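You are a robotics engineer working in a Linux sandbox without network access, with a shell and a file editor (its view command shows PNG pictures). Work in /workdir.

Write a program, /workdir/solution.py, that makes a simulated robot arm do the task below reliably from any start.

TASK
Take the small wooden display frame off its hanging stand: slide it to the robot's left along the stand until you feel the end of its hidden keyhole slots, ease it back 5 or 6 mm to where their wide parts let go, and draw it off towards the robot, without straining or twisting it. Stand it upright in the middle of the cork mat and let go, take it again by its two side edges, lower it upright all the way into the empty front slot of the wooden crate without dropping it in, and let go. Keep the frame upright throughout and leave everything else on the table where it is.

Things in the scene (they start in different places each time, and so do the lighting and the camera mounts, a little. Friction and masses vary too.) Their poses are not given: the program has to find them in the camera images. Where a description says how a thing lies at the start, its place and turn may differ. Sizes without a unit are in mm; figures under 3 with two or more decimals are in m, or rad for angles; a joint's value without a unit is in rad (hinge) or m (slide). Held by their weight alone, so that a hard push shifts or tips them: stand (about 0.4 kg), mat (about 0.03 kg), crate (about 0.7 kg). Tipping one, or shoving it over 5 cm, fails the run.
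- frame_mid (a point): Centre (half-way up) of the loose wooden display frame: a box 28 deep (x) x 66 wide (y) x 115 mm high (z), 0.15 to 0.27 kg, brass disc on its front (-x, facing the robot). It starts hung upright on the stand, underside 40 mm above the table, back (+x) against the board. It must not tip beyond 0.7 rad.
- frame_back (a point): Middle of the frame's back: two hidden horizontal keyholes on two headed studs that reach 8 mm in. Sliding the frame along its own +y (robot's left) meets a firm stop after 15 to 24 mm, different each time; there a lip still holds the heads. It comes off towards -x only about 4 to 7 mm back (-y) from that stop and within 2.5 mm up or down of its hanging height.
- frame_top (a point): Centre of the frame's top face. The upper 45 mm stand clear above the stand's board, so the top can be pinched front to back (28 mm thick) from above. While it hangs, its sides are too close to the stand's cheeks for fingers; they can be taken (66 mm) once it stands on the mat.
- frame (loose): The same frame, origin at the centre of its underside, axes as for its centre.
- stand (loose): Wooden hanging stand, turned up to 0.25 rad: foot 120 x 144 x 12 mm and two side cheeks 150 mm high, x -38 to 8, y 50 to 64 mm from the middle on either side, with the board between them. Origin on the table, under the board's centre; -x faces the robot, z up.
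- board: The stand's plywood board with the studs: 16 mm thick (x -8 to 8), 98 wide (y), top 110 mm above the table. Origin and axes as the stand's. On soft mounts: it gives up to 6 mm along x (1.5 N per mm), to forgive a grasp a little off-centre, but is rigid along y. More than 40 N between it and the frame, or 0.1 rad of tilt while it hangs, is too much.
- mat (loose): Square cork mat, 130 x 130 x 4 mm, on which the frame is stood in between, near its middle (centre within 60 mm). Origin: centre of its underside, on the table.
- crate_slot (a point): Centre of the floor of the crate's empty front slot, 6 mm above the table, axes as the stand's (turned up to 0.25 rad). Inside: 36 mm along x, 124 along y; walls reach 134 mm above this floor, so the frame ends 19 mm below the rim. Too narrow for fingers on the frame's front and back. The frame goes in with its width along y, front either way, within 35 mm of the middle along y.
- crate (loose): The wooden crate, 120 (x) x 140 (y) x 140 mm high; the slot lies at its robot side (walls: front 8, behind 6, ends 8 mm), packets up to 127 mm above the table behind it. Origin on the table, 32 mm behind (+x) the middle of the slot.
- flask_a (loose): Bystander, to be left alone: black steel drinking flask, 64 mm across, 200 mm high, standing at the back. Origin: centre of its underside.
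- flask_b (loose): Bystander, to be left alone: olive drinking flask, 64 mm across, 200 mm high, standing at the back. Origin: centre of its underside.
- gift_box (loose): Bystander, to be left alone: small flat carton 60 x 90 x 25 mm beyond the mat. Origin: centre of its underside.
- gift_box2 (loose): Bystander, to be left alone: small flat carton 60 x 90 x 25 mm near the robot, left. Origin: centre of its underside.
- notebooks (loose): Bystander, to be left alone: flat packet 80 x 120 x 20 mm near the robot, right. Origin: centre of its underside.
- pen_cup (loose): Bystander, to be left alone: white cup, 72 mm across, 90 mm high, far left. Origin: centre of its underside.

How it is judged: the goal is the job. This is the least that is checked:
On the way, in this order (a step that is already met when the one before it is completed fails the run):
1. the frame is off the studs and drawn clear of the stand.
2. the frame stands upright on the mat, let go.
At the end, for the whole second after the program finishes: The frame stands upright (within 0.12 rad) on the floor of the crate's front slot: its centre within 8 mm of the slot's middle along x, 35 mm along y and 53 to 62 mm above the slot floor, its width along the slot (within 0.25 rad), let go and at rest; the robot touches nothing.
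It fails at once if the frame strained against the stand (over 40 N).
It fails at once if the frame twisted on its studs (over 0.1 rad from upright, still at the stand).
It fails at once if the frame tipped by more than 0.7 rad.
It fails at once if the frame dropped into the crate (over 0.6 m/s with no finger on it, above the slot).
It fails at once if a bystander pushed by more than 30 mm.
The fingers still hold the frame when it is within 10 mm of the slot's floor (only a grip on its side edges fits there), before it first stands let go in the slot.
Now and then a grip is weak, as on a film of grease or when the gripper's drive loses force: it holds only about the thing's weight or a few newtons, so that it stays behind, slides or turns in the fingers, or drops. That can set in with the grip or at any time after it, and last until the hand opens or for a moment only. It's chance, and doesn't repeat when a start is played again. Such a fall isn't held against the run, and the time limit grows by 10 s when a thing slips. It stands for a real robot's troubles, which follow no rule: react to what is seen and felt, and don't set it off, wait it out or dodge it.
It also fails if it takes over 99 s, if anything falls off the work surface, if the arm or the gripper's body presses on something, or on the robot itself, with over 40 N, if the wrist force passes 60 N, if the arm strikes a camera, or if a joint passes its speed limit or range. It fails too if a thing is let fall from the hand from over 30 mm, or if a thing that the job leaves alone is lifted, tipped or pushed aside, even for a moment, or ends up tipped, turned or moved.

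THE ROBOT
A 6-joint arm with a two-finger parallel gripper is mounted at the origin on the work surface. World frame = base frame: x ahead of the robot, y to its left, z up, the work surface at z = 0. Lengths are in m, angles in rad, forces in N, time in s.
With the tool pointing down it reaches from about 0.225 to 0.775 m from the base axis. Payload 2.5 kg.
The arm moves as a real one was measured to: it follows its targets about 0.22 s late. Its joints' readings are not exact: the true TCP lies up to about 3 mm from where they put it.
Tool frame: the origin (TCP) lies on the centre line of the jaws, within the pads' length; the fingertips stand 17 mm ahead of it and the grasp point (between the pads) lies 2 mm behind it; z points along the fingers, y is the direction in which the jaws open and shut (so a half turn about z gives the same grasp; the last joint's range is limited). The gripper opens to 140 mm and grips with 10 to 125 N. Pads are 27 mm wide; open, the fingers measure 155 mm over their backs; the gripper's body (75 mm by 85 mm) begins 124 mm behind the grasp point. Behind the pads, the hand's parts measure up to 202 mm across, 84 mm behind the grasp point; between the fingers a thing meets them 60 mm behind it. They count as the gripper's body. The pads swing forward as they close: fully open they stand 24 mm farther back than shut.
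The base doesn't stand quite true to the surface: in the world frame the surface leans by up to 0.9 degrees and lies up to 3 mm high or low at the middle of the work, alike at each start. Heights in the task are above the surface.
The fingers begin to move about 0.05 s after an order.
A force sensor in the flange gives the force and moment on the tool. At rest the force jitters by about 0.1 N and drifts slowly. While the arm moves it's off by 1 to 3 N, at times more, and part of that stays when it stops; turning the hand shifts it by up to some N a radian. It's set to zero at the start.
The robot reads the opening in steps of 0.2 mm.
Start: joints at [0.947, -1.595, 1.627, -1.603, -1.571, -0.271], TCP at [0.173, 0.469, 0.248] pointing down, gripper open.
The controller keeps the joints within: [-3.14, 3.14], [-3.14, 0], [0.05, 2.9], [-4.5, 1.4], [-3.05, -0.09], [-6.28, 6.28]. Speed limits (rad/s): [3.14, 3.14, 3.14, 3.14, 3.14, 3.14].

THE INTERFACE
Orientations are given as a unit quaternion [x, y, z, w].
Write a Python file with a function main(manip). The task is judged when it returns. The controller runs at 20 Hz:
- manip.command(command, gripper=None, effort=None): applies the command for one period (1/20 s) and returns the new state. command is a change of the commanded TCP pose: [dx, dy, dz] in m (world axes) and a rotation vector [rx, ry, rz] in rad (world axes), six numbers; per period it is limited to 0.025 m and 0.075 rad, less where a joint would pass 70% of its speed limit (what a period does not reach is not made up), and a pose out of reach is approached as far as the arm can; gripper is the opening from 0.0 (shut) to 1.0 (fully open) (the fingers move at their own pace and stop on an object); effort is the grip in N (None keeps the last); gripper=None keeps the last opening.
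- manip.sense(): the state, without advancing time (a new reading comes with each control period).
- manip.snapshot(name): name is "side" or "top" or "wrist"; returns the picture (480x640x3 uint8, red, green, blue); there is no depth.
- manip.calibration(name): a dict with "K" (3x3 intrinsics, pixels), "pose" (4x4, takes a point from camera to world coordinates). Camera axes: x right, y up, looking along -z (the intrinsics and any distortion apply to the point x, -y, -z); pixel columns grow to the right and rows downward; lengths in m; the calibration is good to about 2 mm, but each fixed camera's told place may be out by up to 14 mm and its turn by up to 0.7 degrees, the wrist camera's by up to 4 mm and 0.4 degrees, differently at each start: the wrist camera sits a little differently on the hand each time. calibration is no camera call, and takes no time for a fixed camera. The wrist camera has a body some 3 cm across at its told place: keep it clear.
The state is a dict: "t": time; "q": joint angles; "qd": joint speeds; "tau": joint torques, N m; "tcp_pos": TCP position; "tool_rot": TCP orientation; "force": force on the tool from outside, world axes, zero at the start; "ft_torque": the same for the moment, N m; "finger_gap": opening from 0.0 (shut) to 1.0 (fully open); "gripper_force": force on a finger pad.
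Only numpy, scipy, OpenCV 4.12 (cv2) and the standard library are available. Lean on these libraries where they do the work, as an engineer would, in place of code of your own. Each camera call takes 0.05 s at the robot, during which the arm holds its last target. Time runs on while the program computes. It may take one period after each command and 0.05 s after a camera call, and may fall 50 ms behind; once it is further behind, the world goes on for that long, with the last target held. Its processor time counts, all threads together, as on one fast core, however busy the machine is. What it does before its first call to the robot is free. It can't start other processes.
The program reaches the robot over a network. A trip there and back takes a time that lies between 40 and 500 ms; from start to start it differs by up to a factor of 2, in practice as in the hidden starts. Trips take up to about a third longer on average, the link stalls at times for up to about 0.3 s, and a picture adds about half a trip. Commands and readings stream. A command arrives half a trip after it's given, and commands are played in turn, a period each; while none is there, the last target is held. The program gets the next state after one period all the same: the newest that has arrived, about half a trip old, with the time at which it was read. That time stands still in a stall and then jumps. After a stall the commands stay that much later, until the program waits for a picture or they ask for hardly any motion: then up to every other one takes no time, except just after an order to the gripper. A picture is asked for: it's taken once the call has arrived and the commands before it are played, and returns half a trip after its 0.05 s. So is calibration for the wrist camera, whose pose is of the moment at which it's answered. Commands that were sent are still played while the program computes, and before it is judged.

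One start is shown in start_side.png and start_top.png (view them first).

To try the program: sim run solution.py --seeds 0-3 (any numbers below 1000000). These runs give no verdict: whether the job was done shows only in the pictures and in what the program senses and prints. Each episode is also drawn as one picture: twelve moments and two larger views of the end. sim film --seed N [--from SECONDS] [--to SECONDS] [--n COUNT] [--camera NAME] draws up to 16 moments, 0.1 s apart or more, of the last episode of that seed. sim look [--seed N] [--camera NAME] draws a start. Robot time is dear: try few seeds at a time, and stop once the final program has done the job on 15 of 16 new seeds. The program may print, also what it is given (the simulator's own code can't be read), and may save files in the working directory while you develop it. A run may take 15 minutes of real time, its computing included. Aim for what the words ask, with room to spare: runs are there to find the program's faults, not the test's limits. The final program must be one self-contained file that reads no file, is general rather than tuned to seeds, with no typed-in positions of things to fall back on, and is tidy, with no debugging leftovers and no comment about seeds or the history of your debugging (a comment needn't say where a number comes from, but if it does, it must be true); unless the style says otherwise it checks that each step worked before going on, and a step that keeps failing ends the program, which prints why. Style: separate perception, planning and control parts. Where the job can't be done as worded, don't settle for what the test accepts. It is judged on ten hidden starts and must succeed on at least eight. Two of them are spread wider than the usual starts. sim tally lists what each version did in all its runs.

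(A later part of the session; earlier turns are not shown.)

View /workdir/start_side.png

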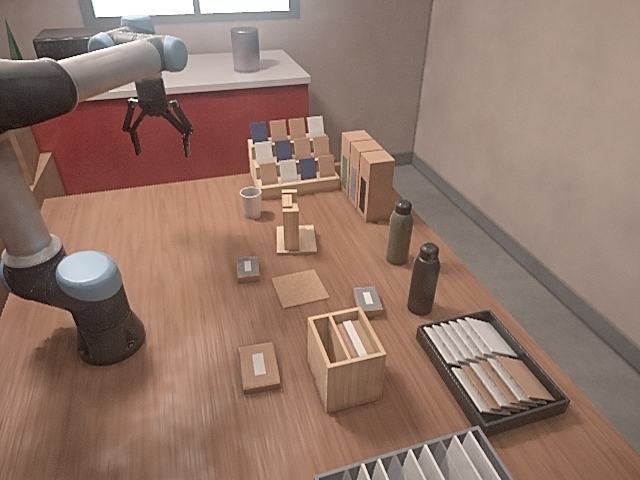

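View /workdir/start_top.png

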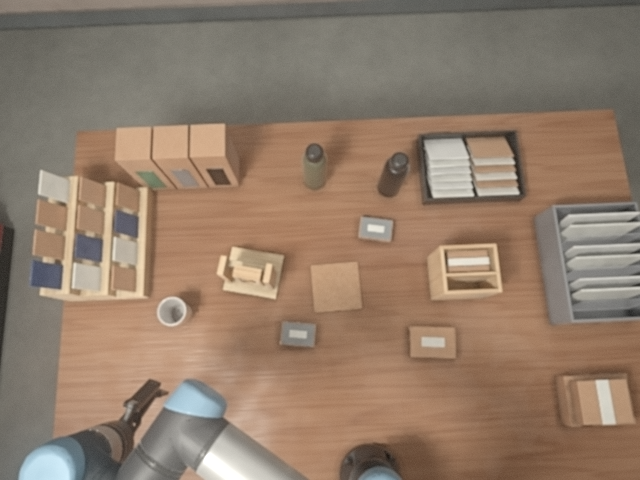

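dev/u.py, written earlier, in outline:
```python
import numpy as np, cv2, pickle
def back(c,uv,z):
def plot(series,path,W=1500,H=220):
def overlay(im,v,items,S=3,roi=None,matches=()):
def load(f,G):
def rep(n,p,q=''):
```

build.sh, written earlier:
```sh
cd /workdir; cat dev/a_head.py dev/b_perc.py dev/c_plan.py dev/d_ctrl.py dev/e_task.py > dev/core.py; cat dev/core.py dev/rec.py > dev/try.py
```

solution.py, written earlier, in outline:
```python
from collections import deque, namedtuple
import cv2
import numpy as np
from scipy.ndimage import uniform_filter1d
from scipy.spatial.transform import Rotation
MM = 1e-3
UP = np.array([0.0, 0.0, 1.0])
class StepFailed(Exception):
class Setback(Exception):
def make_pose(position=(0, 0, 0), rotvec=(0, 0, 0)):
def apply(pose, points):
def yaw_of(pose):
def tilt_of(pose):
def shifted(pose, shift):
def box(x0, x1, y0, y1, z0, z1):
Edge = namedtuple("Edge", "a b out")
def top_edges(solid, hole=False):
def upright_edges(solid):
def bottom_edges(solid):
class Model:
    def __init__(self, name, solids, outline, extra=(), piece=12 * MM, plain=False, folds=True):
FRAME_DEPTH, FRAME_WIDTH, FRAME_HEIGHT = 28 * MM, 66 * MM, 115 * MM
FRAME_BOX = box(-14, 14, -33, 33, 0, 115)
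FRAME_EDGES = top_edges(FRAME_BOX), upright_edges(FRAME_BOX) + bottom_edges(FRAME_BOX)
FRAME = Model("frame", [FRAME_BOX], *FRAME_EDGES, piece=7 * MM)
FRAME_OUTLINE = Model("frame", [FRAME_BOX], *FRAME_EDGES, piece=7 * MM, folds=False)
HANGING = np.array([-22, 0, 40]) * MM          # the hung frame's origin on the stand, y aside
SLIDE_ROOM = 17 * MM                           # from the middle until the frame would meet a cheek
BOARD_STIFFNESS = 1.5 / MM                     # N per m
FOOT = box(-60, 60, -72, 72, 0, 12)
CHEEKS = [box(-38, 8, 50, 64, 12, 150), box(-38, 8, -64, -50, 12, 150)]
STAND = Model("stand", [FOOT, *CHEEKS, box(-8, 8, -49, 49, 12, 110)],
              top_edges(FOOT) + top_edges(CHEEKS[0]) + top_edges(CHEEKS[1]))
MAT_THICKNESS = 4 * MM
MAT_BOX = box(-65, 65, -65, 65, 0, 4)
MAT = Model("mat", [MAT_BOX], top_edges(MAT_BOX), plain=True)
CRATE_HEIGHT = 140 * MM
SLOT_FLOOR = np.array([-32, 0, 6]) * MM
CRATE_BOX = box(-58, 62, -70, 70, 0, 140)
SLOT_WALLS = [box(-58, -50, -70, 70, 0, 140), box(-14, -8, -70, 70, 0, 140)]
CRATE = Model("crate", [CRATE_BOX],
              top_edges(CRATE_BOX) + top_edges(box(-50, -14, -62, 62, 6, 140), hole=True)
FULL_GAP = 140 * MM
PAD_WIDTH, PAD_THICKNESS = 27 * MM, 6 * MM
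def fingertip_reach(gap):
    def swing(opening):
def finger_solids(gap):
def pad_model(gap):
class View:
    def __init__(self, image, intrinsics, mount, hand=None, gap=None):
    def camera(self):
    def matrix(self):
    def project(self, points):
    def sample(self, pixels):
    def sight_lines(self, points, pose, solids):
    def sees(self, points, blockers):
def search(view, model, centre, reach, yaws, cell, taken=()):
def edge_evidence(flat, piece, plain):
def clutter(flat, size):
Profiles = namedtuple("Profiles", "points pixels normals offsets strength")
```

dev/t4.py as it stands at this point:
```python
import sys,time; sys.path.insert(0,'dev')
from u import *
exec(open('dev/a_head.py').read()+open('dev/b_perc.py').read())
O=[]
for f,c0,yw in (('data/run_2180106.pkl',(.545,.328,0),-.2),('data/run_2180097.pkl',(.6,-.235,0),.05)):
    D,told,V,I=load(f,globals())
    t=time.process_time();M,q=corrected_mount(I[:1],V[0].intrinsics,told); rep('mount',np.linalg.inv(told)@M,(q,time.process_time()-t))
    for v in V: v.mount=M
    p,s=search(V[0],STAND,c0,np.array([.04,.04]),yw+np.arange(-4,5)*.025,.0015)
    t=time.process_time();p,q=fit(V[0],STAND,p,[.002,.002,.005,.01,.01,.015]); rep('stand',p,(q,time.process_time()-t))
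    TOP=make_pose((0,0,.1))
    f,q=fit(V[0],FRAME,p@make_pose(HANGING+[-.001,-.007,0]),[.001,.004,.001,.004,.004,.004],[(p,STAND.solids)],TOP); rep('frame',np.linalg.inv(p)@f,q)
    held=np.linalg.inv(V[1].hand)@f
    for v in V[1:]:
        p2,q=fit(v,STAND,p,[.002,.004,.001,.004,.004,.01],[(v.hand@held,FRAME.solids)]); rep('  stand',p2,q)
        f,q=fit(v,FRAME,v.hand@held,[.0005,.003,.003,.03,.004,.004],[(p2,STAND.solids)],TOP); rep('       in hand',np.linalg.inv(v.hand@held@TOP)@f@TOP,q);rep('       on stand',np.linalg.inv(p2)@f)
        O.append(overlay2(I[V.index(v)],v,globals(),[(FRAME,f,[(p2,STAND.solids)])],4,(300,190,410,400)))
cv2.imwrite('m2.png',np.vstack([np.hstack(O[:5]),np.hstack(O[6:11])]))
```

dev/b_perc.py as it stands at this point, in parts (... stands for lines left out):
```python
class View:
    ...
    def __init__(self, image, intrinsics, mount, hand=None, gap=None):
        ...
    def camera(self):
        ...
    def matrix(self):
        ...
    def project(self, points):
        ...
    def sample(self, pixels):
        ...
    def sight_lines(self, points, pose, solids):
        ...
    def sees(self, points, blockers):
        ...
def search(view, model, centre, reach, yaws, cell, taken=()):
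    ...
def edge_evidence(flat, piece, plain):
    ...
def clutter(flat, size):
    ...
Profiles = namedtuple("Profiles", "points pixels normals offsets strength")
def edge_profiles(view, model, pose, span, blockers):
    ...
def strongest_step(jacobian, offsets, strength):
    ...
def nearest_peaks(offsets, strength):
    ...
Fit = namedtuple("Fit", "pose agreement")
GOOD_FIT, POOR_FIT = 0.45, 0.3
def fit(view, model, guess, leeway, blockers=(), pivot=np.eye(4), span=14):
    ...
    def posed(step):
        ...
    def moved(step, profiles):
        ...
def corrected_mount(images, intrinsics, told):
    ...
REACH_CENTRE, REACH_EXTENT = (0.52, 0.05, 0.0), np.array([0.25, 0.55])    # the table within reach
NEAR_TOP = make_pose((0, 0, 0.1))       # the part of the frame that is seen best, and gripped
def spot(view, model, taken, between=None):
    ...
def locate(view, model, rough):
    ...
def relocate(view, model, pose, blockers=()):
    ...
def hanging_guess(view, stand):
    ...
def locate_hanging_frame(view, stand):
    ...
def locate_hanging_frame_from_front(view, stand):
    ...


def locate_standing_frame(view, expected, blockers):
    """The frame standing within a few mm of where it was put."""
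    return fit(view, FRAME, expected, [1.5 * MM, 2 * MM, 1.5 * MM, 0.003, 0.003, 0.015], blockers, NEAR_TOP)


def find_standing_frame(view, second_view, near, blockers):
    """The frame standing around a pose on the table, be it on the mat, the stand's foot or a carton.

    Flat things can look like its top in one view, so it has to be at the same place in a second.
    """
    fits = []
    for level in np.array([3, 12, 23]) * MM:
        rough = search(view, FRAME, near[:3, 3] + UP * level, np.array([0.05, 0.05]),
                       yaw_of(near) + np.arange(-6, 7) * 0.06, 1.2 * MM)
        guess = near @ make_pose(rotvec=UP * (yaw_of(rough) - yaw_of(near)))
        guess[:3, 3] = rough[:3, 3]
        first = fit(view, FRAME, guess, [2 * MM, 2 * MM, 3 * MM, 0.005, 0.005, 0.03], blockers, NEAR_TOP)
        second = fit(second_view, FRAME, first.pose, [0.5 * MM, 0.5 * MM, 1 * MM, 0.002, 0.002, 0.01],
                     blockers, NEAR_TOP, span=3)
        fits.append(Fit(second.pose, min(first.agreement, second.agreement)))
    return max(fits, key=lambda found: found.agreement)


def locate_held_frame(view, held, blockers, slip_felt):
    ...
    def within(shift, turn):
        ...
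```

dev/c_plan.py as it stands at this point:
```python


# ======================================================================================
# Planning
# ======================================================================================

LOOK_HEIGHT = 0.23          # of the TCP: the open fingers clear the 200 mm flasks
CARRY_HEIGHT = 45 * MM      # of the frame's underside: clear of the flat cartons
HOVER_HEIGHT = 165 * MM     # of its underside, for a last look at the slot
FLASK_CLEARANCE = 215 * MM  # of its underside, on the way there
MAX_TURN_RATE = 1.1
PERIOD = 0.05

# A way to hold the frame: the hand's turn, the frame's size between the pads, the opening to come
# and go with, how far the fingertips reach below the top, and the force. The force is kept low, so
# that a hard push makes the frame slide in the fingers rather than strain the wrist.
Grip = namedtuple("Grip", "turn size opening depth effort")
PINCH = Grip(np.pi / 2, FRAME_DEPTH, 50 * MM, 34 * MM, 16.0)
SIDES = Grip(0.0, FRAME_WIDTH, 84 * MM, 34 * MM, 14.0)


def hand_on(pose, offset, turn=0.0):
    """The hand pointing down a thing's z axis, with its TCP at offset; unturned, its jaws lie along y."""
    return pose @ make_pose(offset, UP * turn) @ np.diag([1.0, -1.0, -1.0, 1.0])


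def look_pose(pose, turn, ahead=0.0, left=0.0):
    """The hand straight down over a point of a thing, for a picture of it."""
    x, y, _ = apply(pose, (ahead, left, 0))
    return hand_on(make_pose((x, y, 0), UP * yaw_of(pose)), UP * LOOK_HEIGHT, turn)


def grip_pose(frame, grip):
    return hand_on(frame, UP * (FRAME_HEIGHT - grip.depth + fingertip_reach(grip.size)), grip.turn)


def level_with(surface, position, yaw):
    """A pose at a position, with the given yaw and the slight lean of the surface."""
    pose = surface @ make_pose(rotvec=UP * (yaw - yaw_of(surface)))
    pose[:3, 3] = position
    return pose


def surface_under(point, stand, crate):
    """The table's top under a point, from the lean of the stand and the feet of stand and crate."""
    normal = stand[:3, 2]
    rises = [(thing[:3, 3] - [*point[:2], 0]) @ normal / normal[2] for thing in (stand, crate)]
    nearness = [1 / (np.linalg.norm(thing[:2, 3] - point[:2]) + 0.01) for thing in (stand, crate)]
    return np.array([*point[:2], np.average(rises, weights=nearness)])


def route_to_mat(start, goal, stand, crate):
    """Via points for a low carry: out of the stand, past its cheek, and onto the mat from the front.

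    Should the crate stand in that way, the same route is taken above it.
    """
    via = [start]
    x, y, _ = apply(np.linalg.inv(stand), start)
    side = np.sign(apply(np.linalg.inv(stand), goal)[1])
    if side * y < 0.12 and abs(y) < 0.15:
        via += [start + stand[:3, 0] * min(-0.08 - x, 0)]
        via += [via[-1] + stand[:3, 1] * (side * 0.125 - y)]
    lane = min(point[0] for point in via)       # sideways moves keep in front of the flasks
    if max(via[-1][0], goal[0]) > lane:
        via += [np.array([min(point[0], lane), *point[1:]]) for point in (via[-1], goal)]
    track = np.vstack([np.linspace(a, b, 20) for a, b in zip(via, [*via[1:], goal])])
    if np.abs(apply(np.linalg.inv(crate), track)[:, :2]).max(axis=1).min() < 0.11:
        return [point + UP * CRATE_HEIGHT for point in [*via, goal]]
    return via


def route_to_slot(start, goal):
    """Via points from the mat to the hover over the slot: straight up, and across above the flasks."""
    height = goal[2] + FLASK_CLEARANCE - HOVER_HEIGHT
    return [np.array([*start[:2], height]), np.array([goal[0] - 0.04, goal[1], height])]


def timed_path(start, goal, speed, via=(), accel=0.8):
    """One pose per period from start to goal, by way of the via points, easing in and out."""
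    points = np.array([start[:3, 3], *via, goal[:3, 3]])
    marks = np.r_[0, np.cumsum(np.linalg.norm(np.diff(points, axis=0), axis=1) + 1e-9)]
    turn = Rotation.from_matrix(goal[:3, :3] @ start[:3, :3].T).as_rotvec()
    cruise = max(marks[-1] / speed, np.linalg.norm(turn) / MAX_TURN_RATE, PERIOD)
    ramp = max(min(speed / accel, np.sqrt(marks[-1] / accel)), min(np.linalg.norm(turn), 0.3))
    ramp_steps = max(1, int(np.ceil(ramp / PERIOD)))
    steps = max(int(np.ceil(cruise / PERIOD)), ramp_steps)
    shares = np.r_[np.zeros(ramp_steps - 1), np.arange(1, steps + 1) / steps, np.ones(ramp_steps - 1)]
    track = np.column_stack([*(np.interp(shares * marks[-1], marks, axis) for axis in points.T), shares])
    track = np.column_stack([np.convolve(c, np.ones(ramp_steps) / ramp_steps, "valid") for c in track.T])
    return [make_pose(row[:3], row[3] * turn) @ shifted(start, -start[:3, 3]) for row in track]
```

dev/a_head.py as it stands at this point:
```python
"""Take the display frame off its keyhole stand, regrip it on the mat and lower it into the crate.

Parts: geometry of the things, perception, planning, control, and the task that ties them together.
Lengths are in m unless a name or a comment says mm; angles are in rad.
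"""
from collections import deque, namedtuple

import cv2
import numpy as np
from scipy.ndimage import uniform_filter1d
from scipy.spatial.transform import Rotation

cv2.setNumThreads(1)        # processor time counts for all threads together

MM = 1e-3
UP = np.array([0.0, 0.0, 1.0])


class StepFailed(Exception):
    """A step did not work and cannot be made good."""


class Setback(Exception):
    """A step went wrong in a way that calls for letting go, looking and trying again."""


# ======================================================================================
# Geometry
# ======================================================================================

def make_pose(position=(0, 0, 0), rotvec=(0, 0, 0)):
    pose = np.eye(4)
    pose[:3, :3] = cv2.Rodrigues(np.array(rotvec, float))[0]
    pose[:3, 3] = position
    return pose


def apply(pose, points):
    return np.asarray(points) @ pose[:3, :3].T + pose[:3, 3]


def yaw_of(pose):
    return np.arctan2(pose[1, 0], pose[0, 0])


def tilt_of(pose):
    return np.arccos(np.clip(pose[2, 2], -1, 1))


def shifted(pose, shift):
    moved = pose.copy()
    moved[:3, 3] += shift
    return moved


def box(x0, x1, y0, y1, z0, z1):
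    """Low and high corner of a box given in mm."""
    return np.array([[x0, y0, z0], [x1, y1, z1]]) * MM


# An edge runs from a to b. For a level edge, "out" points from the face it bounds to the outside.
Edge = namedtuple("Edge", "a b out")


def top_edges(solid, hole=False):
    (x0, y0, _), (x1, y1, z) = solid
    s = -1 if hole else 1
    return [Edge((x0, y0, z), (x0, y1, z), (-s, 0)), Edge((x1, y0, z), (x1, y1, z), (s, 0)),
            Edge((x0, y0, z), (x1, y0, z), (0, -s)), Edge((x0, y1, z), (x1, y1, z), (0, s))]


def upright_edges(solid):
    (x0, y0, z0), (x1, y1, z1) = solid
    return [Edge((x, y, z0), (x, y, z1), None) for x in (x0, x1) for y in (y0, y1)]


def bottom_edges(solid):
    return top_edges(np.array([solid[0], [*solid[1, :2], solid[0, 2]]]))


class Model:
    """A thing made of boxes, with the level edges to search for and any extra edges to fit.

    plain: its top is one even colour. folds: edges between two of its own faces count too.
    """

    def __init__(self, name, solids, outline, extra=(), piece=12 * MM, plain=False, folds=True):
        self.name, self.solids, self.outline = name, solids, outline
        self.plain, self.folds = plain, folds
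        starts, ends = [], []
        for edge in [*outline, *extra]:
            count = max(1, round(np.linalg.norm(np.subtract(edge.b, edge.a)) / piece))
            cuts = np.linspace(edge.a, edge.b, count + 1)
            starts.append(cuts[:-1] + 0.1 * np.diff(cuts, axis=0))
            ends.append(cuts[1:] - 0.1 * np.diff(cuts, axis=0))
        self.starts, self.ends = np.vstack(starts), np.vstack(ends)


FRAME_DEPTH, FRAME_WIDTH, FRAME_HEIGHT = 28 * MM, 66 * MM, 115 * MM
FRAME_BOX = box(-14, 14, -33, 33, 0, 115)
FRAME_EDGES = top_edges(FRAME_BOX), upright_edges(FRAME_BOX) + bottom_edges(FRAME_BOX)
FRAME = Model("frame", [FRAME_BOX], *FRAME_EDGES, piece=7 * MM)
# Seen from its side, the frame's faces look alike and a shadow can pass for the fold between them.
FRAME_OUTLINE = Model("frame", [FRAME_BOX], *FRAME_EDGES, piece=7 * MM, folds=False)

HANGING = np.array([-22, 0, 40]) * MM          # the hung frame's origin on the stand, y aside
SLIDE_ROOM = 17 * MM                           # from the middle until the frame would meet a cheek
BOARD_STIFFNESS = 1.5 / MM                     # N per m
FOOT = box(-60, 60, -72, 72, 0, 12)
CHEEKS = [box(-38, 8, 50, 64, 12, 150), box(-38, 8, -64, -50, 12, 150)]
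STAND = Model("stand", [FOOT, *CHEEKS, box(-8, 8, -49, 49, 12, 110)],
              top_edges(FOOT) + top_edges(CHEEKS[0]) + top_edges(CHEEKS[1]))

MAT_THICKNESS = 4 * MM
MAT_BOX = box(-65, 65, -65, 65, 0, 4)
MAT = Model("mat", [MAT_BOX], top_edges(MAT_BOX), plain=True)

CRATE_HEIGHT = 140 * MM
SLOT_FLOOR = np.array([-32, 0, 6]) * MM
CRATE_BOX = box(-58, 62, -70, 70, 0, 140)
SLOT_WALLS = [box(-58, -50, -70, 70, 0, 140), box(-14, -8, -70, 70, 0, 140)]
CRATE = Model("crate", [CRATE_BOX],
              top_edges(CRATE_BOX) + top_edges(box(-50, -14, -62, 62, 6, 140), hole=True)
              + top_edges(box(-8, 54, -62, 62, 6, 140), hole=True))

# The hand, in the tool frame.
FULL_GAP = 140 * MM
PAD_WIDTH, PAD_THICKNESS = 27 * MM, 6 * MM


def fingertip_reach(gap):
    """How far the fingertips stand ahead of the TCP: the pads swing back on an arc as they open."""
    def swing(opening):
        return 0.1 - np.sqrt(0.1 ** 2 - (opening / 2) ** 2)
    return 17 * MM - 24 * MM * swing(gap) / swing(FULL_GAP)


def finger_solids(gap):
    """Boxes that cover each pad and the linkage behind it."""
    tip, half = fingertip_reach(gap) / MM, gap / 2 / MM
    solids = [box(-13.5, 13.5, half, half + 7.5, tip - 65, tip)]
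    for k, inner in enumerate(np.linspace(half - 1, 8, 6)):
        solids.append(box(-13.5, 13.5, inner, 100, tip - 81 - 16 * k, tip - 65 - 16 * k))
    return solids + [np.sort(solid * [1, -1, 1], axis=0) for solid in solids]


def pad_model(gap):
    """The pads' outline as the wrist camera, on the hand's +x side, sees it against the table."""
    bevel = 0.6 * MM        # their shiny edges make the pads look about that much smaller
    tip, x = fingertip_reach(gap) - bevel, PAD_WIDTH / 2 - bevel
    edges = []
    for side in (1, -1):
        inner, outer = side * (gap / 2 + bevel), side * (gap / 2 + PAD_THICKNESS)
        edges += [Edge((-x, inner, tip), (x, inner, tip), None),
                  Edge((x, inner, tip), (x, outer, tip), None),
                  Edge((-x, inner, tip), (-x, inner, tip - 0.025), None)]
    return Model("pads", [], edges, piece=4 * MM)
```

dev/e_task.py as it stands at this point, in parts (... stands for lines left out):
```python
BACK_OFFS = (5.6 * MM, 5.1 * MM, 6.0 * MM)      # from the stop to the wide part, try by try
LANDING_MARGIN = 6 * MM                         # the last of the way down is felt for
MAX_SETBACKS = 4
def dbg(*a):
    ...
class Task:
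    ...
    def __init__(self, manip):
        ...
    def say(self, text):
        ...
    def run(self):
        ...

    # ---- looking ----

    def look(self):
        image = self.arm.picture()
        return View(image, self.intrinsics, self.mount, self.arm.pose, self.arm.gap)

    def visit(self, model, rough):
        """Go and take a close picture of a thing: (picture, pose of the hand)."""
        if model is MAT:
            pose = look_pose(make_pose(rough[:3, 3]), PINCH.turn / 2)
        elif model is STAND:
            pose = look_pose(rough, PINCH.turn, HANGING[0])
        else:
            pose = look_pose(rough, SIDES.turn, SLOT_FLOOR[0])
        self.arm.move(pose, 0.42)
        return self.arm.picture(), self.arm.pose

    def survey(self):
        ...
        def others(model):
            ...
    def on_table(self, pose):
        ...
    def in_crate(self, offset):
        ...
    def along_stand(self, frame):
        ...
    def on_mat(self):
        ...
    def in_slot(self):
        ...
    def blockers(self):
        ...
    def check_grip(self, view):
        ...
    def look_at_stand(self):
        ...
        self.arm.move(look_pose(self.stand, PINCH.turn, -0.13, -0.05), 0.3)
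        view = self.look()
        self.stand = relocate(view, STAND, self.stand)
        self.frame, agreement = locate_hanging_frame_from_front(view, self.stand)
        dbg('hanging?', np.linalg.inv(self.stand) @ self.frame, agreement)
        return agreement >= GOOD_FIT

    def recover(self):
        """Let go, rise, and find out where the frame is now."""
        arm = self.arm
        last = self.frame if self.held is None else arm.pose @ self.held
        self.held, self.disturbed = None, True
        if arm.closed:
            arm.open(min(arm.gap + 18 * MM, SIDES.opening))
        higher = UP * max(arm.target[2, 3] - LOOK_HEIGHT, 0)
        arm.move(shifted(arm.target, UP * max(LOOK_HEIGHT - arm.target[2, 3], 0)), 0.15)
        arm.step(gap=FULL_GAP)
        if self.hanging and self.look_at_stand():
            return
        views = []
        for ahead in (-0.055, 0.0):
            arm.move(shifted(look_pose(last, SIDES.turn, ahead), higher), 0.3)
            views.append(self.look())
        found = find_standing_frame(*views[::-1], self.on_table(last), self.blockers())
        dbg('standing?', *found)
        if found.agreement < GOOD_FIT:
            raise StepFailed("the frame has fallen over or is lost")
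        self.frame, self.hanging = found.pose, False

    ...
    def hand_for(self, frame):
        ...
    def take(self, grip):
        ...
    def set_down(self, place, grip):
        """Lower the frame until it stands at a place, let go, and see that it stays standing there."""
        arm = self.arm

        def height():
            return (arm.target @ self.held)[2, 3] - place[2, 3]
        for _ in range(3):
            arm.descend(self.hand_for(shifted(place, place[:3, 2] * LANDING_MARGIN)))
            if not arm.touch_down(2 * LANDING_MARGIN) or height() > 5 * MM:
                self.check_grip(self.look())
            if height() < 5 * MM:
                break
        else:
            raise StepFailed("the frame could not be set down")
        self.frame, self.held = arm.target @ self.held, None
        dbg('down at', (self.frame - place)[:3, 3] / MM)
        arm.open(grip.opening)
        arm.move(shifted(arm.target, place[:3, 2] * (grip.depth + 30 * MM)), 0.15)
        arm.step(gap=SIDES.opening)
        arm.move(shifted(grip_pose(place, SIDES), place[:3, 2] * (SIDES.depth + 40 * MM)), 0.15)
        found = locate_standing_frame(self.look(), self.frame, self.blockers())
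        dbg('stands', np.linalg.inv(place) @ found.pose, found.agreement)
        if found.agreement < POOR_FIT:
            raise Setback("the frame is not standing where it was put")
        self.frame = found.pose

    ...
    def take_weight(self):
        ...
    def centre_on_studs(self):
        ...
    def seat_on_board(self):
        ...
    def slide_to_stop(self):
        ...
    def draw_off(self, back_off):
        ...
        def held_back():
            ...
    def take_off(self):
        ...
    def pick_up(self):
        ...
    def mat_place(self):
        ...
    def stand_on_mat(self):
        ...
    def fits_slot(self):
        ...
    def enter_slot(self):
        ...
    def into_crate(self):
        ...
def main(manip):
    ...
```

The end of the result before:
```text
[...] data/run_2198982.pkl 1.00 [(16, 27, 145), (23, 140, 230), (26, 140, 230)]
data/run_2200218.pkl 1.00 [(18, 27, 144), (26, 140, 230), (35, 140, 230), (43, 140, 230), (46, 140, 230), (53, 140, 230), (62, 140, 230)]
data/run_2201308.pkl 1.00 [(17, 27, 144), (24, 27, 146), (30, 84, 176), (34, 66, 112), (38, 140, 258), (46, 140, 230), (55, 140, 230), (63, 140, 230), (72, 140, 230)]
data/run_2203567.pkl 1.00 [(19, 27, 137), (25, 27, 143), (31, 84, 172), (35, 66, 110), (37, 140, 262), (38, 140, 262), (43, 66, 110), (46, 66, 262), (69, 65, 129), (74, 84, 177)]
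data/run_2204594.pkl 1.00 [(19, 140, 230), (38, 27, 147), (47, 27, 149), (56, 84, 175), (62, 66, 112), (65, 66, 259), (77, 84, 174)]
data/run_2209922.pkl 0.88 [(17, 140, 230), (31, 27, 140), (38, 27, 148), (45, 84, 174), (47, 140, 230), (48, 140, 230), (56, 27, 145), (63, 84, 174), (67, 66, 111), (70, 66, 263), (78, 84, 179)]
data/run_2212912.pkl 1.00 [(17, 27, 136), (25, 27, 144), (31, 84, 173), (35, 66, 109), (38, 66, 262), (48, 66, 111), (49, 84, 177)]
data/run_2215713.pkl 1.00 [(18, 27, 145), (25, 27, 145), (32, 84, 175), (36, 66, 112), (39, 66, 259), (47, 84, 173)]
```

```bash
cd /workdir && cat > dev/t13.py <<'E'
import sys,pickle; sys.path.insert(0,'.'); sys.path.insert(0,'dev')
from solution import *
from u import overlay
V=pickle.load(open('data/views.pkl','rb')); O=[]
for f,K,m,W in V[4:]:
    c=[w for w in W if abs(w[2]-.084)<.002]
    if not c: continue
    im,hand,gap,t=c[0]; v=View(im,K,m,hand,gap)
    place=hand@np.linalg.inv(shifted(grip_pose(np.eye(4),SIDES),UP*(SIDES.depth+.04)))
    T=locate_standing_frame(v,place,[])
    near=T.pose@make_pose((0.004,0.003,-.004))
    res=[]
    for level in np.array([3,12,23])*MM:
        r=search(v,FRAME,near[:3,3]+UP*level,np.array([.05,.05]),yaw_of(near)+np.arange(-6,7)*.06,1.2*MM)
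        res.append(np.linalg.norm((r-T.pose)[:2,3])*1e3)
    F=find_standing_frame(v,v,near,[])
    print(f,'%.2f'%T.agreement,np.round(res,1),'%.2f'%F.agreement,((F.pose-T.pose)[:3,3]*1e3).round(1))
    O.append(overlay(im,v,[(FRAME,F.pose)],2,(250,150,440,330)))
while len(O)%5:O.append(O[0]*0)
cv2.imwrite('m.png',np.vstack([np.hstack(O[i:i+5]) for i in range(0,len(O),5)]))
E
python3 dev/t13.py
```

View /workdir/m.png

```text
data/run_2189374.pkl 0.93 [0.7 8.  4. ] 0.93 [-0.2  0.  -0.3]
data/run_2189408.pkl 0.73 [0.7 2.8 4. ] 0.74 [-0.1  0.   0.3]
data/run_2189462.pkl 0.60 [1.3 4.1 3.8] 0.58 [ 0.  -0.  -0.4]
data/run_2189718.pkl 0.94 [1.8 4.1 6.4] 0.94 [0.2 0.  0. ]
data/run_2193160.pkl 0.86 [0.7 3.3 6.7] 0.87 [0.2 0.1 1. ]
data/run_2193209.pkl 0.73 [ 1.  53.9 54. ] 0.74 [-0.1  0.2 -1.6]
data/run_2193450.pkl 0.62 [1.7 5.2 8.9] 0.65 [-0.1  0.1  0.5]
data/run_2194030.pkl 0.81 [0.7 3.3 6.4] 0.78 [-0.1  0.1  0.5]
data/run_2194074.pkl 0.78 [0.7 3.3 6.6] 0.75 [0.4 0.  1.4]
data/run_2194357.pkl 0.69 [ 1.   3.4 52.1] 0.74 [-0.1 -0.1 -1.2]
data/run_2197312.pkl 1.00 [1.  2.4 5.2] 1.00 [-0.2  0.1 -0.1]
data/run_2198000.pkl 0.82 [ 1.   1.7 55. ] 0.82 [-0.3 -0.1 -0.8]
data/run_2201308.pkl 0.88 [1.8 2.8 5.4] 0.88 [-0.3 -0.1 -0.6]
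data/run_2203567.pkl 0.69 [1.  3.4 6.4] 0.63 [-0.3  0.  -0.1]
data/run_2204594.pkl 1.00 [0.7 2.9 4.3] 1.00 [-0.  -0.1 -0.1]
data/run_2209922.pkl 0.95 [0.7 2.8 6.4] 0.98 [-0.5  0.1 -0. ]
data/run_2212912.pkl 0.64 [1.  1.7 4.3] 0.64 [-0.2 -0.1 -1. ]
data/run_2215713.pkl 0.64 [10.4 55.5 55.6] 0.50 [54.4  0.7  8.1]
```

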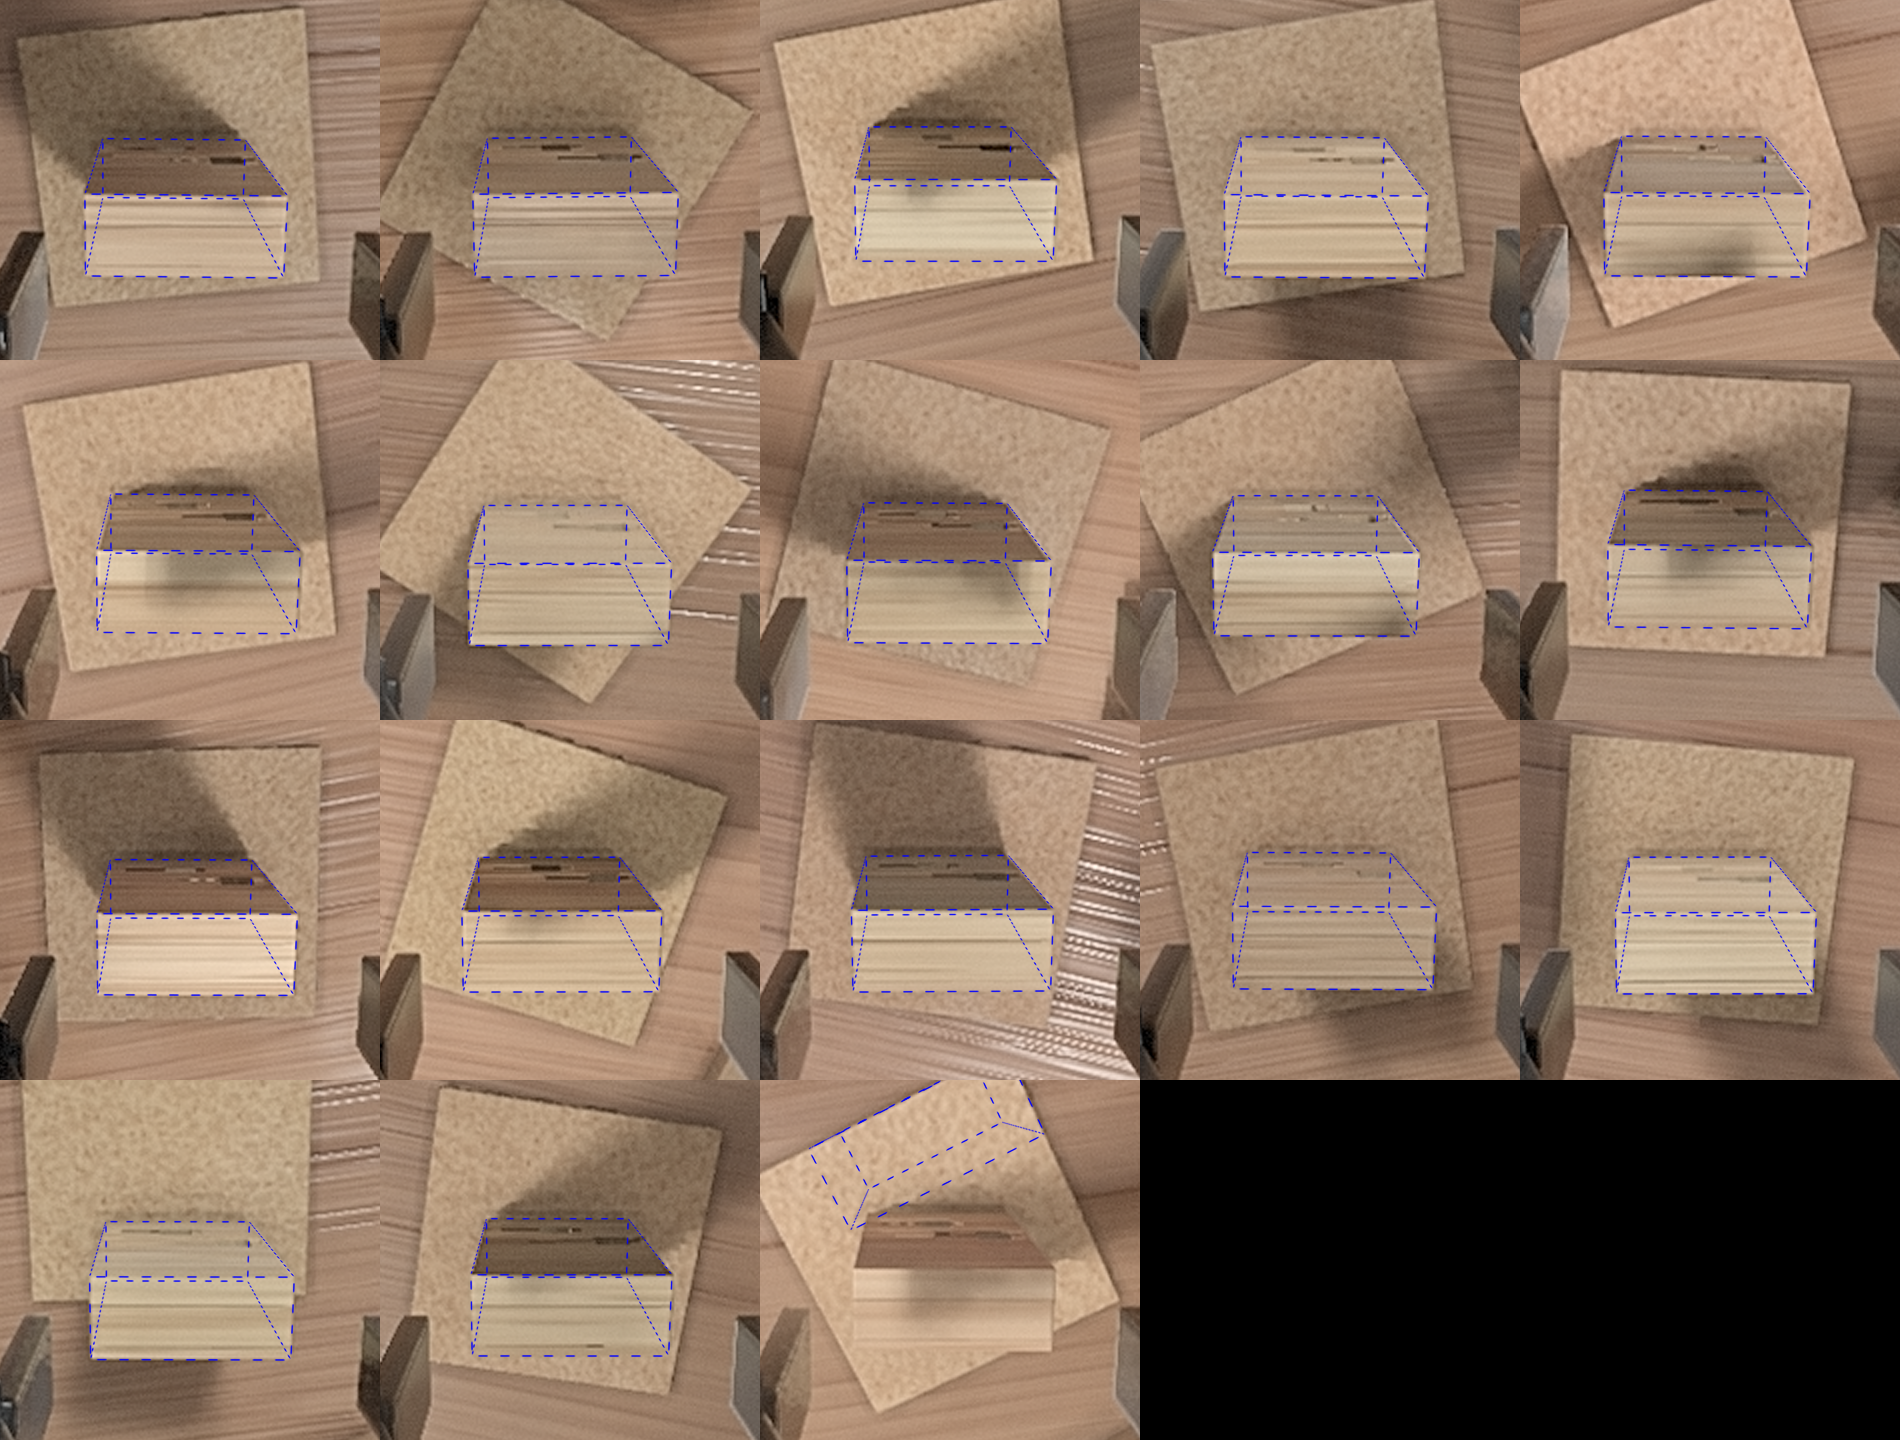

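```bash
cd /workdir && python3 - <<'E'
p='dev/b_perc.py'; s=open(p).read()
old=s[s.index("    fits = []\n    for level in"):s.index("        guess = near @ make_pose(rotvec=UP * (yaw_of(rough)")]
new='''    fits, roughs = [], [shifted(near, UP * MAT_THICKNESS)]
    for level in np.array([3, 12, 23]) * MM:
        taken = []
        for _ in range(3):
            roughs.append(search(view, FRAME, near[:3, 3] + UP * level, np.array([0.05, 0.05]),
                                 yaw_of(near) + np.arange(-6, 7) * 0.06, 1.2 * MM, taken))
            taken.append((roughs[-1][:3, 3], 7 * MM))
    for rough in roughs:
'''
s=s.replace(old,new)
open(p,'w').write(s)
E
sh dev/build.sh; cat > dev/t14.py <<'E'
import sys,pickle,time; sys.path.insert(0,'.'); sys.path.insert(0,'dev')
from solution import *
V=pickle.load(open('data/views.pkl','rb')); O=[]
rng=np.random.default_rng(1)
for f,K,m,W in V[4:]:
    c=[w for w in W if abs(w[2]-.084)<.002]
    if not c: continue
    im,hand,gap,t=c[0]; v=View(im,K,m,hand,gap)
    place=hand@np.linalg.inv(shifted(grip_pose(np.eye(4),SIDES),UP*(SIDES.depth+.04)))
    T=locate_standing_frame(v,place,[])
    near=T.pose@make_pose((0.015,0.013,-.004),(0,0,.1))
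    t0=time.process_time();F=find_standing_frame(v,v,near,[]);t0=time.process_time()-t0
    r=[]
    for d in [(2,0),(-2,1),(4,0),(-4,0),(0,4),(8,0),(-8,0),(14,0),(-14,0),(0,10),(28,0)]:
        G=locate_standing_frame(v,T.pose@make_pose((d[0]*MM,d[1]*MM,0)),[])
        r.append('%.2f/%2.0f'%(G.agreement,np.linalg.norm((G.pose-T.pose)[:2,3])*1e3))
    print(f[9:16],'%.2f'%T.agreement,'%.2f'%F.agreement,((F.pose-T.pose)[:3,3]*1e3).round(1),'%.2fs'%t0,*r)
E
python3 dev/t14.py
```

```text
2189374 0.93 0.93 [0.1 0.1 1.1] 2.14s 0.93/ 0 0.93/ 0 0.94/ 0 0.93/ 0 0.93/ 0 0.94/ 0 0.94/ 0 0.35/18 0.51/11 0.25/14 0.17/28
2189408 0.73 0.74 [-0.1  0.   0.3] 2.11s 0.73/ 0 0.74/ 0 0.73/ 0 0.74/ 0 0.74/ 0 0.74/ 0 0.75/ 0 0.32/14 0.50/ 8 0.38/14 0.18/28
2189462 0.60 0.60 [ 0.  -0.  -0.3] 2.08s 0.60/ 0 0.60/ 0 0.58/ 0 0.60/ 0 0.58/ 0 0.58/ 0 0.58/ 0 0.55/17 0.49/11 0.25/14 0.37/28
2189718 0.94 0.94 [ 0.2  0.  -0. ] 2.16s 0.94/ 0 0.94/ 0 0.94/ 0 0.94/ 0 0.94/ 0 0.94/ 0 0.55/ 9 0.50/19 0.59/10 0.38/13 0.21/29
2193160 0.86 0.87 [0.2 0.1 0.9] 2.17s 0.86/ 0 0.86/ 0 0.86/ 0 0.86/ 0 0.86/ 0 0.87/ 0 0.86/ 0 0.36/16 0.29/11 0.30/12 0.12/28
2193209 0.73 0.74 [-0.1  0.2 -1.5] 2.07s 0.73/ 0 0.74/ 0 0.73/ 0 0.74/ 0 0.74/ 0 0.72/ 0 0.30/10 0.37/17 0.36/12 0.30/14 0.32/28
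2193450 0.62 0.65 [-0.2 -0.  -0.3] 2.11s 0.65/ 0 0.65/ 0 0.65/ 0 0.65/ 0 0.65/ 0 0.62/ 0 0.65/ 0 0.23/17 0.32/11 0.34/12 0.16/27
2194030 0.81 0.76 [-0.1  0.1  0.5] 2.13s 0.79/ 0 0.81/ 0 0.76/ 0 0.82/ 0 0.79/ 0 0.79/ 0 0.79/ 0 0.38/13 0.36/14 0.34/13 0.28/28
2194074 0.78 0.75 [0.4 0.  1.4] 2.19s 0.77/ 0 0.75/ 0 0.75/ 0 0.78/ 0 0.75/ 0 0.79/ 0 0.71/ 0 0.47/15 0.45/13 0.36/12 0.12/28
2194357 0.69 0.74 [-0.2 -0.1 -1.7] 2.13s 0.72/ 0 0.72/ 0 0.68/ 0 0.72/ 0 0.72/ 0 0.68/ 0 0.65/ 7 0.40/13 0.55/ 8 0.35/13 0.17/28
2197312 1.00 1.00 [-0.2  0.1 -0.1] 2.01s 1.00/ 0 1.00/ 0 1.00/ 0 1.00/ 0 1.00/ 0 1.00/ 0 1.00/ 0 0.46/17 0.66/ 9 0.33/16 0.41/29
2198000 0.82 0.85 [-0.1  0.2  1.4] 2.21s 0.82/ 0 0.82/ 0 0.81/ 0 0.87/ 0 0.81/ 0 0.12/ 2 0.86/ 0 0.43/18 0.46/10 0.25/14 0.17/28
2201308 0.88 0.88 [-0.3 -0.1 -0.6] 2.23s 0.88/ 0 0.88/ 0 0.88/ 0 0.88/ 0 0.88/ 0 0.88/ 0 0.88/ 0 0.62/18 0.64/11 0.88/ 0 0.25/28
2203567 0.69 0.65 [-0.2  0.   0.1] 2.19s 0.73/ 0 0.67/ 0 0.74/ 1 0.62/ 0 0.69/ 0 0.75/ 1 0.56/ 1 0.29/11 0.53/10 0.38/14 0.23/29
2204594 1.00 1.00 [-0.1 -0.1 -0.4] 2.11s 1.00/ 0 1.00/ 0 1.00/ 0 1.00/ 0 1.00/ 0 1.00/ 0 1.00/ 0 0.36/18 0.36/11 1.00/ 0 0.25/29
2209922 0.95 0.98 [-0.4  0.1  0. ] 2.03s 0.94/ 0 0.94/ 0 0.94/ 0 0.98/ 0 0.94/ 0 0.94/ 0 0.98/ 1 0.56/18 0.45/ 9 0.94/ 0 0.35/28
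2212912 0.64 0.64 [-0.2 -0.  -0.9] 2.15s 0.64/ 0 0.64/ 0 0.64/ 0 0.64/ 0 0.64/ 0 0.64/ 0 0.60/ 9 0.44/12 0.20/ 9 0.64/ 0 0.19/28
2215713 0.64 0.55 [47.1 21.8 -1.3] 2.10s 0.64/ 0 0.64/ 0 0.64/ 0 0.64/ 0 0.64/ 0 0.68/ 0 0.64/ 0 0.35/12 0.45/10 0.25/14 0.12/28
```

```bash
cd /workdir && cat > dev/t15.py <<'E'
import sys,pickle,time; sys.path.insert(0,'.'); sys.path.insert(0,'dev')
import solution as S
from solution import *
V=pickle.load(open('data/views.pkl','rb')); O=[]
orig=S.edge_evidence
def free(flat,piece,plain):
    grey,hue,red=cv2.split(flat); level=cv2.log(grey+10); ev={}
    for axis,size in (((1,0),(1,piece)),((0,1),(piece,1))):
        dl=cv2.blur(cv2.Sobel(level,cv2.CV_32F,*axis,ksize=1),size)/0.08
        dh=cv2.blur(cv2.Sobel(hue,cv2.CV_32F,*axis,ksize=1),size)/0.025
        s=np.abs(dh)+np.abs(dl)
        for sign in (1,-1): ev[sign*axis[0],sign*axis[1]]=s/(1+s)
    return ev
def pl(flat,piece,plain): return orig(flat,piece,True)
for f,K,m,W in V[4:]:
    c=[w for w in W if abs(w[2]-.084)<.002]
    if not c: continue
    im,hand,gap,t=c[0]; v=View(im,K,m,hand,gap)
    place=hand@np.linalg.inv(shifted(grip_pose(np.eye(4),SIDES),UP*(SIDES.depth+.04)))
    T=locate_standing_frame(v,place,[])
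    near=T.pose@make_pose((0.015,0.013,-.004),(0,0,.1)); r=[]
    for e in (orig,pl,free):
        S.edge_evidence=e
        g=search(v,FRAME,near[:3,3]+UP*.003,np.array([.05,.05]),yaw_of(near)+np.arange(-6,7)*.06,1.2*MM)
        r.append('%4.1f'%(np.linalg.norm((g-T.pose)[:2,3])*1e3))
    for d in [(0,0),(4,0),(-4,0),(8,0),(-8,0),(12,0),(-12,0),(0,10),(8,8)]:
        G=fit(v,FRAME,T.pose@make_pose((d[0]*MM,d[1]*MM,0)),[6*MM,5*MM,2*MM,.003,.003,.02],[],NEAR_TOP,span=30)
        r.append('%.2f/%2.0f'%(G.agreement,np.linalg.norm((G.pose-T.pose)[:2,3])*1e3))
    print(f[9:16],'%.2f'%T.agreement,*r)
E
python3 dev/t15.py
```

```text
2189374 0.93  0.3 10.7  0.3 0.93/ 0 0.93/ 0 0.93/ 0 0.93/ 0 0.93/ 0 0.93/ 0 0.93/ 0 0.93/ 0 0.20/15
2189408 0.73  0.3  0.3  0.3 0.76/ 0 0.74/ 0 0.74/ 0 0.73/ 0 0.74/ 0 0.73/ 0 0.74/ 0 0.74/ 0 0.73/ 0
2189462 0.60  1.3  1.5  1.3 0.60/ 0 0.60/ 0 0.60/ 0 0.60/ 0 0.60/ 0 0.60/ 0 0.60/ 0 0.60/ 0 0.60/ 0
2189718 0.94  1.3  1.3  1.3 0.94/ 0 0.94/ 0 0.94/ 0 0.94/ 0 0.94/ 0 0.94/ 0 0.94/ 0 0.94/ 0 0.94/ 0
2193160 0.86  0.3  1.3  1.3 0.86/ 0 0.86/ 0 0.86/ 0 0.86/ 0 0.86/ 0 0.86/ 0 0.86/ 0 0.86/ 0 0.86/ 0
2193209 0.73  0.9  0.9  0.9 0.73/ 0 0.73/ 0 0.73/ 0 0.73/ 0 0.74/ 0 0.72/ 0 0.31/11 0.73/ 0 0.74/ 0
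2193450 0.62  1.5  1.5  1.5 0.65/ 0 0.65/ 0 0.65/ 0 0.65/ 0 0.65/ 0 0.65/ 0 0.65/ 0 0.65/ 0 0.65/ 0
2194030 0.81  0.3  1.3  1.3 0.79/ 0 0.79/ 0 0.83/ 0 0.83/ 0 0.79/ 0 0.83/ 0 0.78/ 0 0.82/ 0 0.83/ 0
2194074 0.78  1.3  1.3  1.3 0.75/ 0 0.75/ 0 0.75/ 0 0.75/ 0 0.75/ 0 0.75/ 0 0.75/ 0 0.75/ 0 0.75/ 0
2194357 0.69  0.9  0.4  0.4 0.74/ 0 0.72/ 0 0.72/ 0 0.72/ 0 0.44/ 7 0.72/ 0 0.44/ 7 0.74/ 0 0.72/ 0
2197312 1.00  0.9  0.9  0.9 1.00/ 0 1.00/ 0 1.00/ 0 1.00/ 0 1.00/ 0 1.00/ 0 1.00/ 0 1.00/ 0 1.00/ 0
2198000 0.82  1.5  1.3  1.5 0.82/ 0 0.82/ 0 0.82/ 0 0.82/ 0 0.87/ 0 0.12/ 2 0.81/ 0 0.82/ 0 0.82/ 0
2201308 0.88  1.3  1.3  1.3 0.88/ 0 0.88/ 0 0.88/ 0 0.88/ 0 0.88/ 0 0.88/ 0 0.88/ 0 0.88/ 0 0.88/ 0
2203567 0.69  0.8  0.8  0.8 0.74/ 0 0.74/ 0 0.70/ 0 0.73/ 0 0.69/ 0 0.73/ 0 0.66/ 0 0.73/ 0 0.73/ 0
2204594 1.00  0.3  0.3  0.3 1.00/ 0 1.00/ 0 1.00/ 0 1.00/ 0 1.00/ 0 1.00/ 0 1.00/ 0 1.00/ 0 1.00/ 0
2209922 0.95  1.3  1.3  1.3 0.94/ 0 0.94/ 0 0.94/ 0 0.94/ 0 0.94/ 0 0.94/ 0 0.94/ 0 0.94/ 0 0.94/ 0
2212912 0.64  1.5  0.4  0.4 0.64/ 0 0.64/ 0 0.64/ 0 0.64/ 0 0.64/ 0 0.64/ 0 0.64/ 0 0.64/ 0 0.64/ 0
2215713 0.64 54.5 54.5 54.5 0.64/ 0 0.64/ 0 0.64/ 0 0.64/ 0 0.64/ 0 0.64/ 0 0.64/ 0 0.64/ 0 0.64/ 0
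```

```bash
cd /workdir && python3 - <<'E'
p='dev/b_perc.py'; s=open(p).read()
old=s[s.index("def find_standing_frame"):s.index("        second = fit(second_view")]
new='''def locate_strayed_frame(view, expected, blockers):
    """The frame standing within a cm or so of a pose."""
    leeway = [6 * MM, 5 * MM, 2.5 * MM, 0.004, 0.004, 0.03]
    return fit(view, FRAME, expected, leeway, blockers, NEAR_TOP, span=30)


def find_standing_frame(view, second_view, near, blockers):
    """The frame standing around a pose on the table, be it on the mat, the stand's foot or a carton.

    Flat things can look like its top in one view, so it has to be at the same place in a second.
    """
    guesses, fits = [shifted(near, UP * MAT_THICKNESS)], []
    for level in np.array([3, 12, 23]) * MM:
        rough = search(view, FRAME, near[:3, 3] + UP * level, np.array([0.05, 0.05]),
                       yaw_of(near) + np.arange(-6, 7) * 0.06, 1.2 * MM)
        guesses.append(level_with(near, rough[:3, 3], yaw_of(rough)))
    for guess in guesses:
        first = locate_strayed_frame(view, guess, blockers)
'''
s=s.replace(old,new)
open(p,'w').write(s)

# level_with is plain geometry now that perception uses it too
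p='dev/c_plan.py'; s=open(p).read()
lw=s[s.index("def level_with"):s.index("def surface_under")]
open(p,'w').write(s.replace(lw,''))
p='dev/a_head.py'; s=open(p).read()
open(p,'w').write(s.replace("def box(x0",lw+"def box(x0"))

p='dev/e_task.py'; s=open(p).read()
s=s.replace('''        arm.step(gap=SIDES.opening)
        arm.move(shifted(grip_pose(place, SIDES), place[:3, 2] * (SIDES.depth + 40 * MM)), 0.15)
        found = locate_standing_frame(self.look(), self.frame, self.blockers())
''','''        found = locate_standing_frame(self.look_down_on(place), self.frame, self.blockers())
''')
s=s.replace('''    def visit(self, model, rough):''','''    def look_down_on(self, frame):
        """A view from just above the standing frame, with the hand ready to take it by its sides."""
        self.arm.step(gap=SIDES.opening)
        self.arm.move(shifted(grip_pose(frame, SIDES), frame[:3, 2] * (SIDES.depth + 40 * MM)), 0.15)
        return self.look()

    def visit(self, model, rough):''')
old=s[s.index("    def recover(self):"):s.index("        views = []\n")]
new='''    def look_where_it_stood(self):
        """Say whether the frame is still standing about where it was last seen."""
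        found = locate_strayed_frame(self.look_down_on(self.frame), self.frame, self.blockers())
        dbg('still there?', np.linalg.inv(self.frame) @ found.pose, found.agreement)
        if found.agreement >= GOOD_FIT:
            self.frame = found.pose
        return found.agreement >= GOOD_FIT

    def rise(self):
        self.arm.move(shifted(self.arm.target, UP * max(LOOK_HEIGHT - self.arm.target[2, 3], 0)), 0.15)

    def recover(self):
        """Let go, rise, and find out where the frame is now."""
        arm = self.arm
        last = self.frame if self.held is None else arm.pose @ self.held
        self.held, self.disturbed = None, True
        if arm.closed:
            arm.open(min(arm.gap + 18 * MM, SIDES.opening))
        higher = UP * max(arm.target[2, 3] - LOOK_HEIGHT, 0)
        self.rise()
        hardly_moved = np.linalg.norm((last - self.frame)[:3, 3]) < 20 * MM
        if hardly_moved and (self.on_mat() or self.in_slot()):
            if self.look_where_it_stood():
                return
            self.rise()
        arm.step(gap=FULL_GAP)
        if self.hanging and self.look_at_stand():
            return
'''
s=s.replace(old,new)
open(p,'w').write(s)
E
sh dev/build.sh; cat > dev/t16.py <<'E'
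import sys,pickle,time; sys.path.insert(0,'.'); sys.path.insert(0,'dev')
from solution import *
from u import overlay
V=pickle.load(open('data/views.pkl','rb')); O=[]
for f,K,m,W in V:
    for a,b in zip(W[3:],W[4:]):
        if a[2]>.139 and b[2]>.139 and abs(np.linalg.norm((a[1]-b[1])[:3,3])-.055)<.004:
            v=[View(w[0],K,m,w[1],w[2]) for w in (b,a)]
            near=make_pose((*b[1][:2,3],0),UP*yaw_of(b[1]))
            t0=time.process_time();F=find_standing_frame(*v,near,[]);t0=time.process_time()-t0
            print(f,round(b[3]),'%.2f'%F.agreement,((F.pose-near)[:3,3]*1e3).round(1),'%.2f s'%t0)
            O.append(overlay(b[0],v[0],[(FRAME,F.pose)],2,(230,110,470,350)))
cv2.imwrite('m.png',np.hstack(O))
E
python3 dev/t16.py; python3 dev/t13.py | tail -18 | cut -c10- ; python3 dev/t16.py >/dev/null
```

View /workdir/m.png

```text
data/run_2203567.pkl 38 0.78 [ 0.5 11.2  5.4] 0.64 s
data/run_2209922.pkl 48 0.96 [-0.2  1.2  6.5] 0.84 s
2189374.pkl 0.93 [0.7 8.  4. ] 0.93 [-0.2  0.  -0.2]
2189408.pkl 0.73 [0.7 2.8 4. ] 0.74 [-0.1  0.   0.4]
2189462.pkl 0.60 [1.3 4.1 3.8] 0.58 [ 0.  -0.  -0.4]
2189718.pkl 0.94 [1.8 4.1 6.4] 0.94 [0.2 0.1 0.1]
2193160.pkl 0.86 [0.7 3.3 6.7] 0.87 [0.2 0.1 1.1]
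2193209.pkl 0.73 [ 1.  53.9 54. ] 0.74 [-0.1  0.2 -1.4]
2193450.pkl 0.62 [1.7 5.2 8.9] 0.65 [0.2 0.2 1.6]
2194030.pkl 0.81 [0.7 3.3 6.4] 0.81 [-0.1  0.1  0.3]
2194074.pkl 0.78 [0.7 3.3 6.6] 0.77 [0.3 0.  0.8]
2194357.pkl 0.69 [ 1.   3.4 52.1] 0.74 [0.1 0.1 0.4]
2197312.pkl 1.00 [1.  2.4 5.2] 1.00 [-0.2  0.1  0.1]
2198000.pkl 0.82 [ 1.   1.7 55. ] 0.82 [-0.3 -0.1 -0.5]
2201308.pkl 0.88 [1.8 2.8 5.4] 0.88 [-0.2 -0.1 -0.5]
2203567.pkl 0.69 [1.  3.4 6.4] 0.68 [0.3 0.1 0.7]
2204594.pkl 1.00 [0.7 2.9 4.3] 1.00 [-0.  -0.1 -0.1]
2209922.pkl 0.95 [0.7 2.8 6.4] 0.98 [-0.4  0.1 -0.1]
2212912.pkl 0.64 [1.  1.7 4.3] 0.64 [-0.2 -0.1 -0.8]
2215713.pkl 0.64 [10.4 55.5 55.6] 0.64 [0.1 0.  0.1]
```

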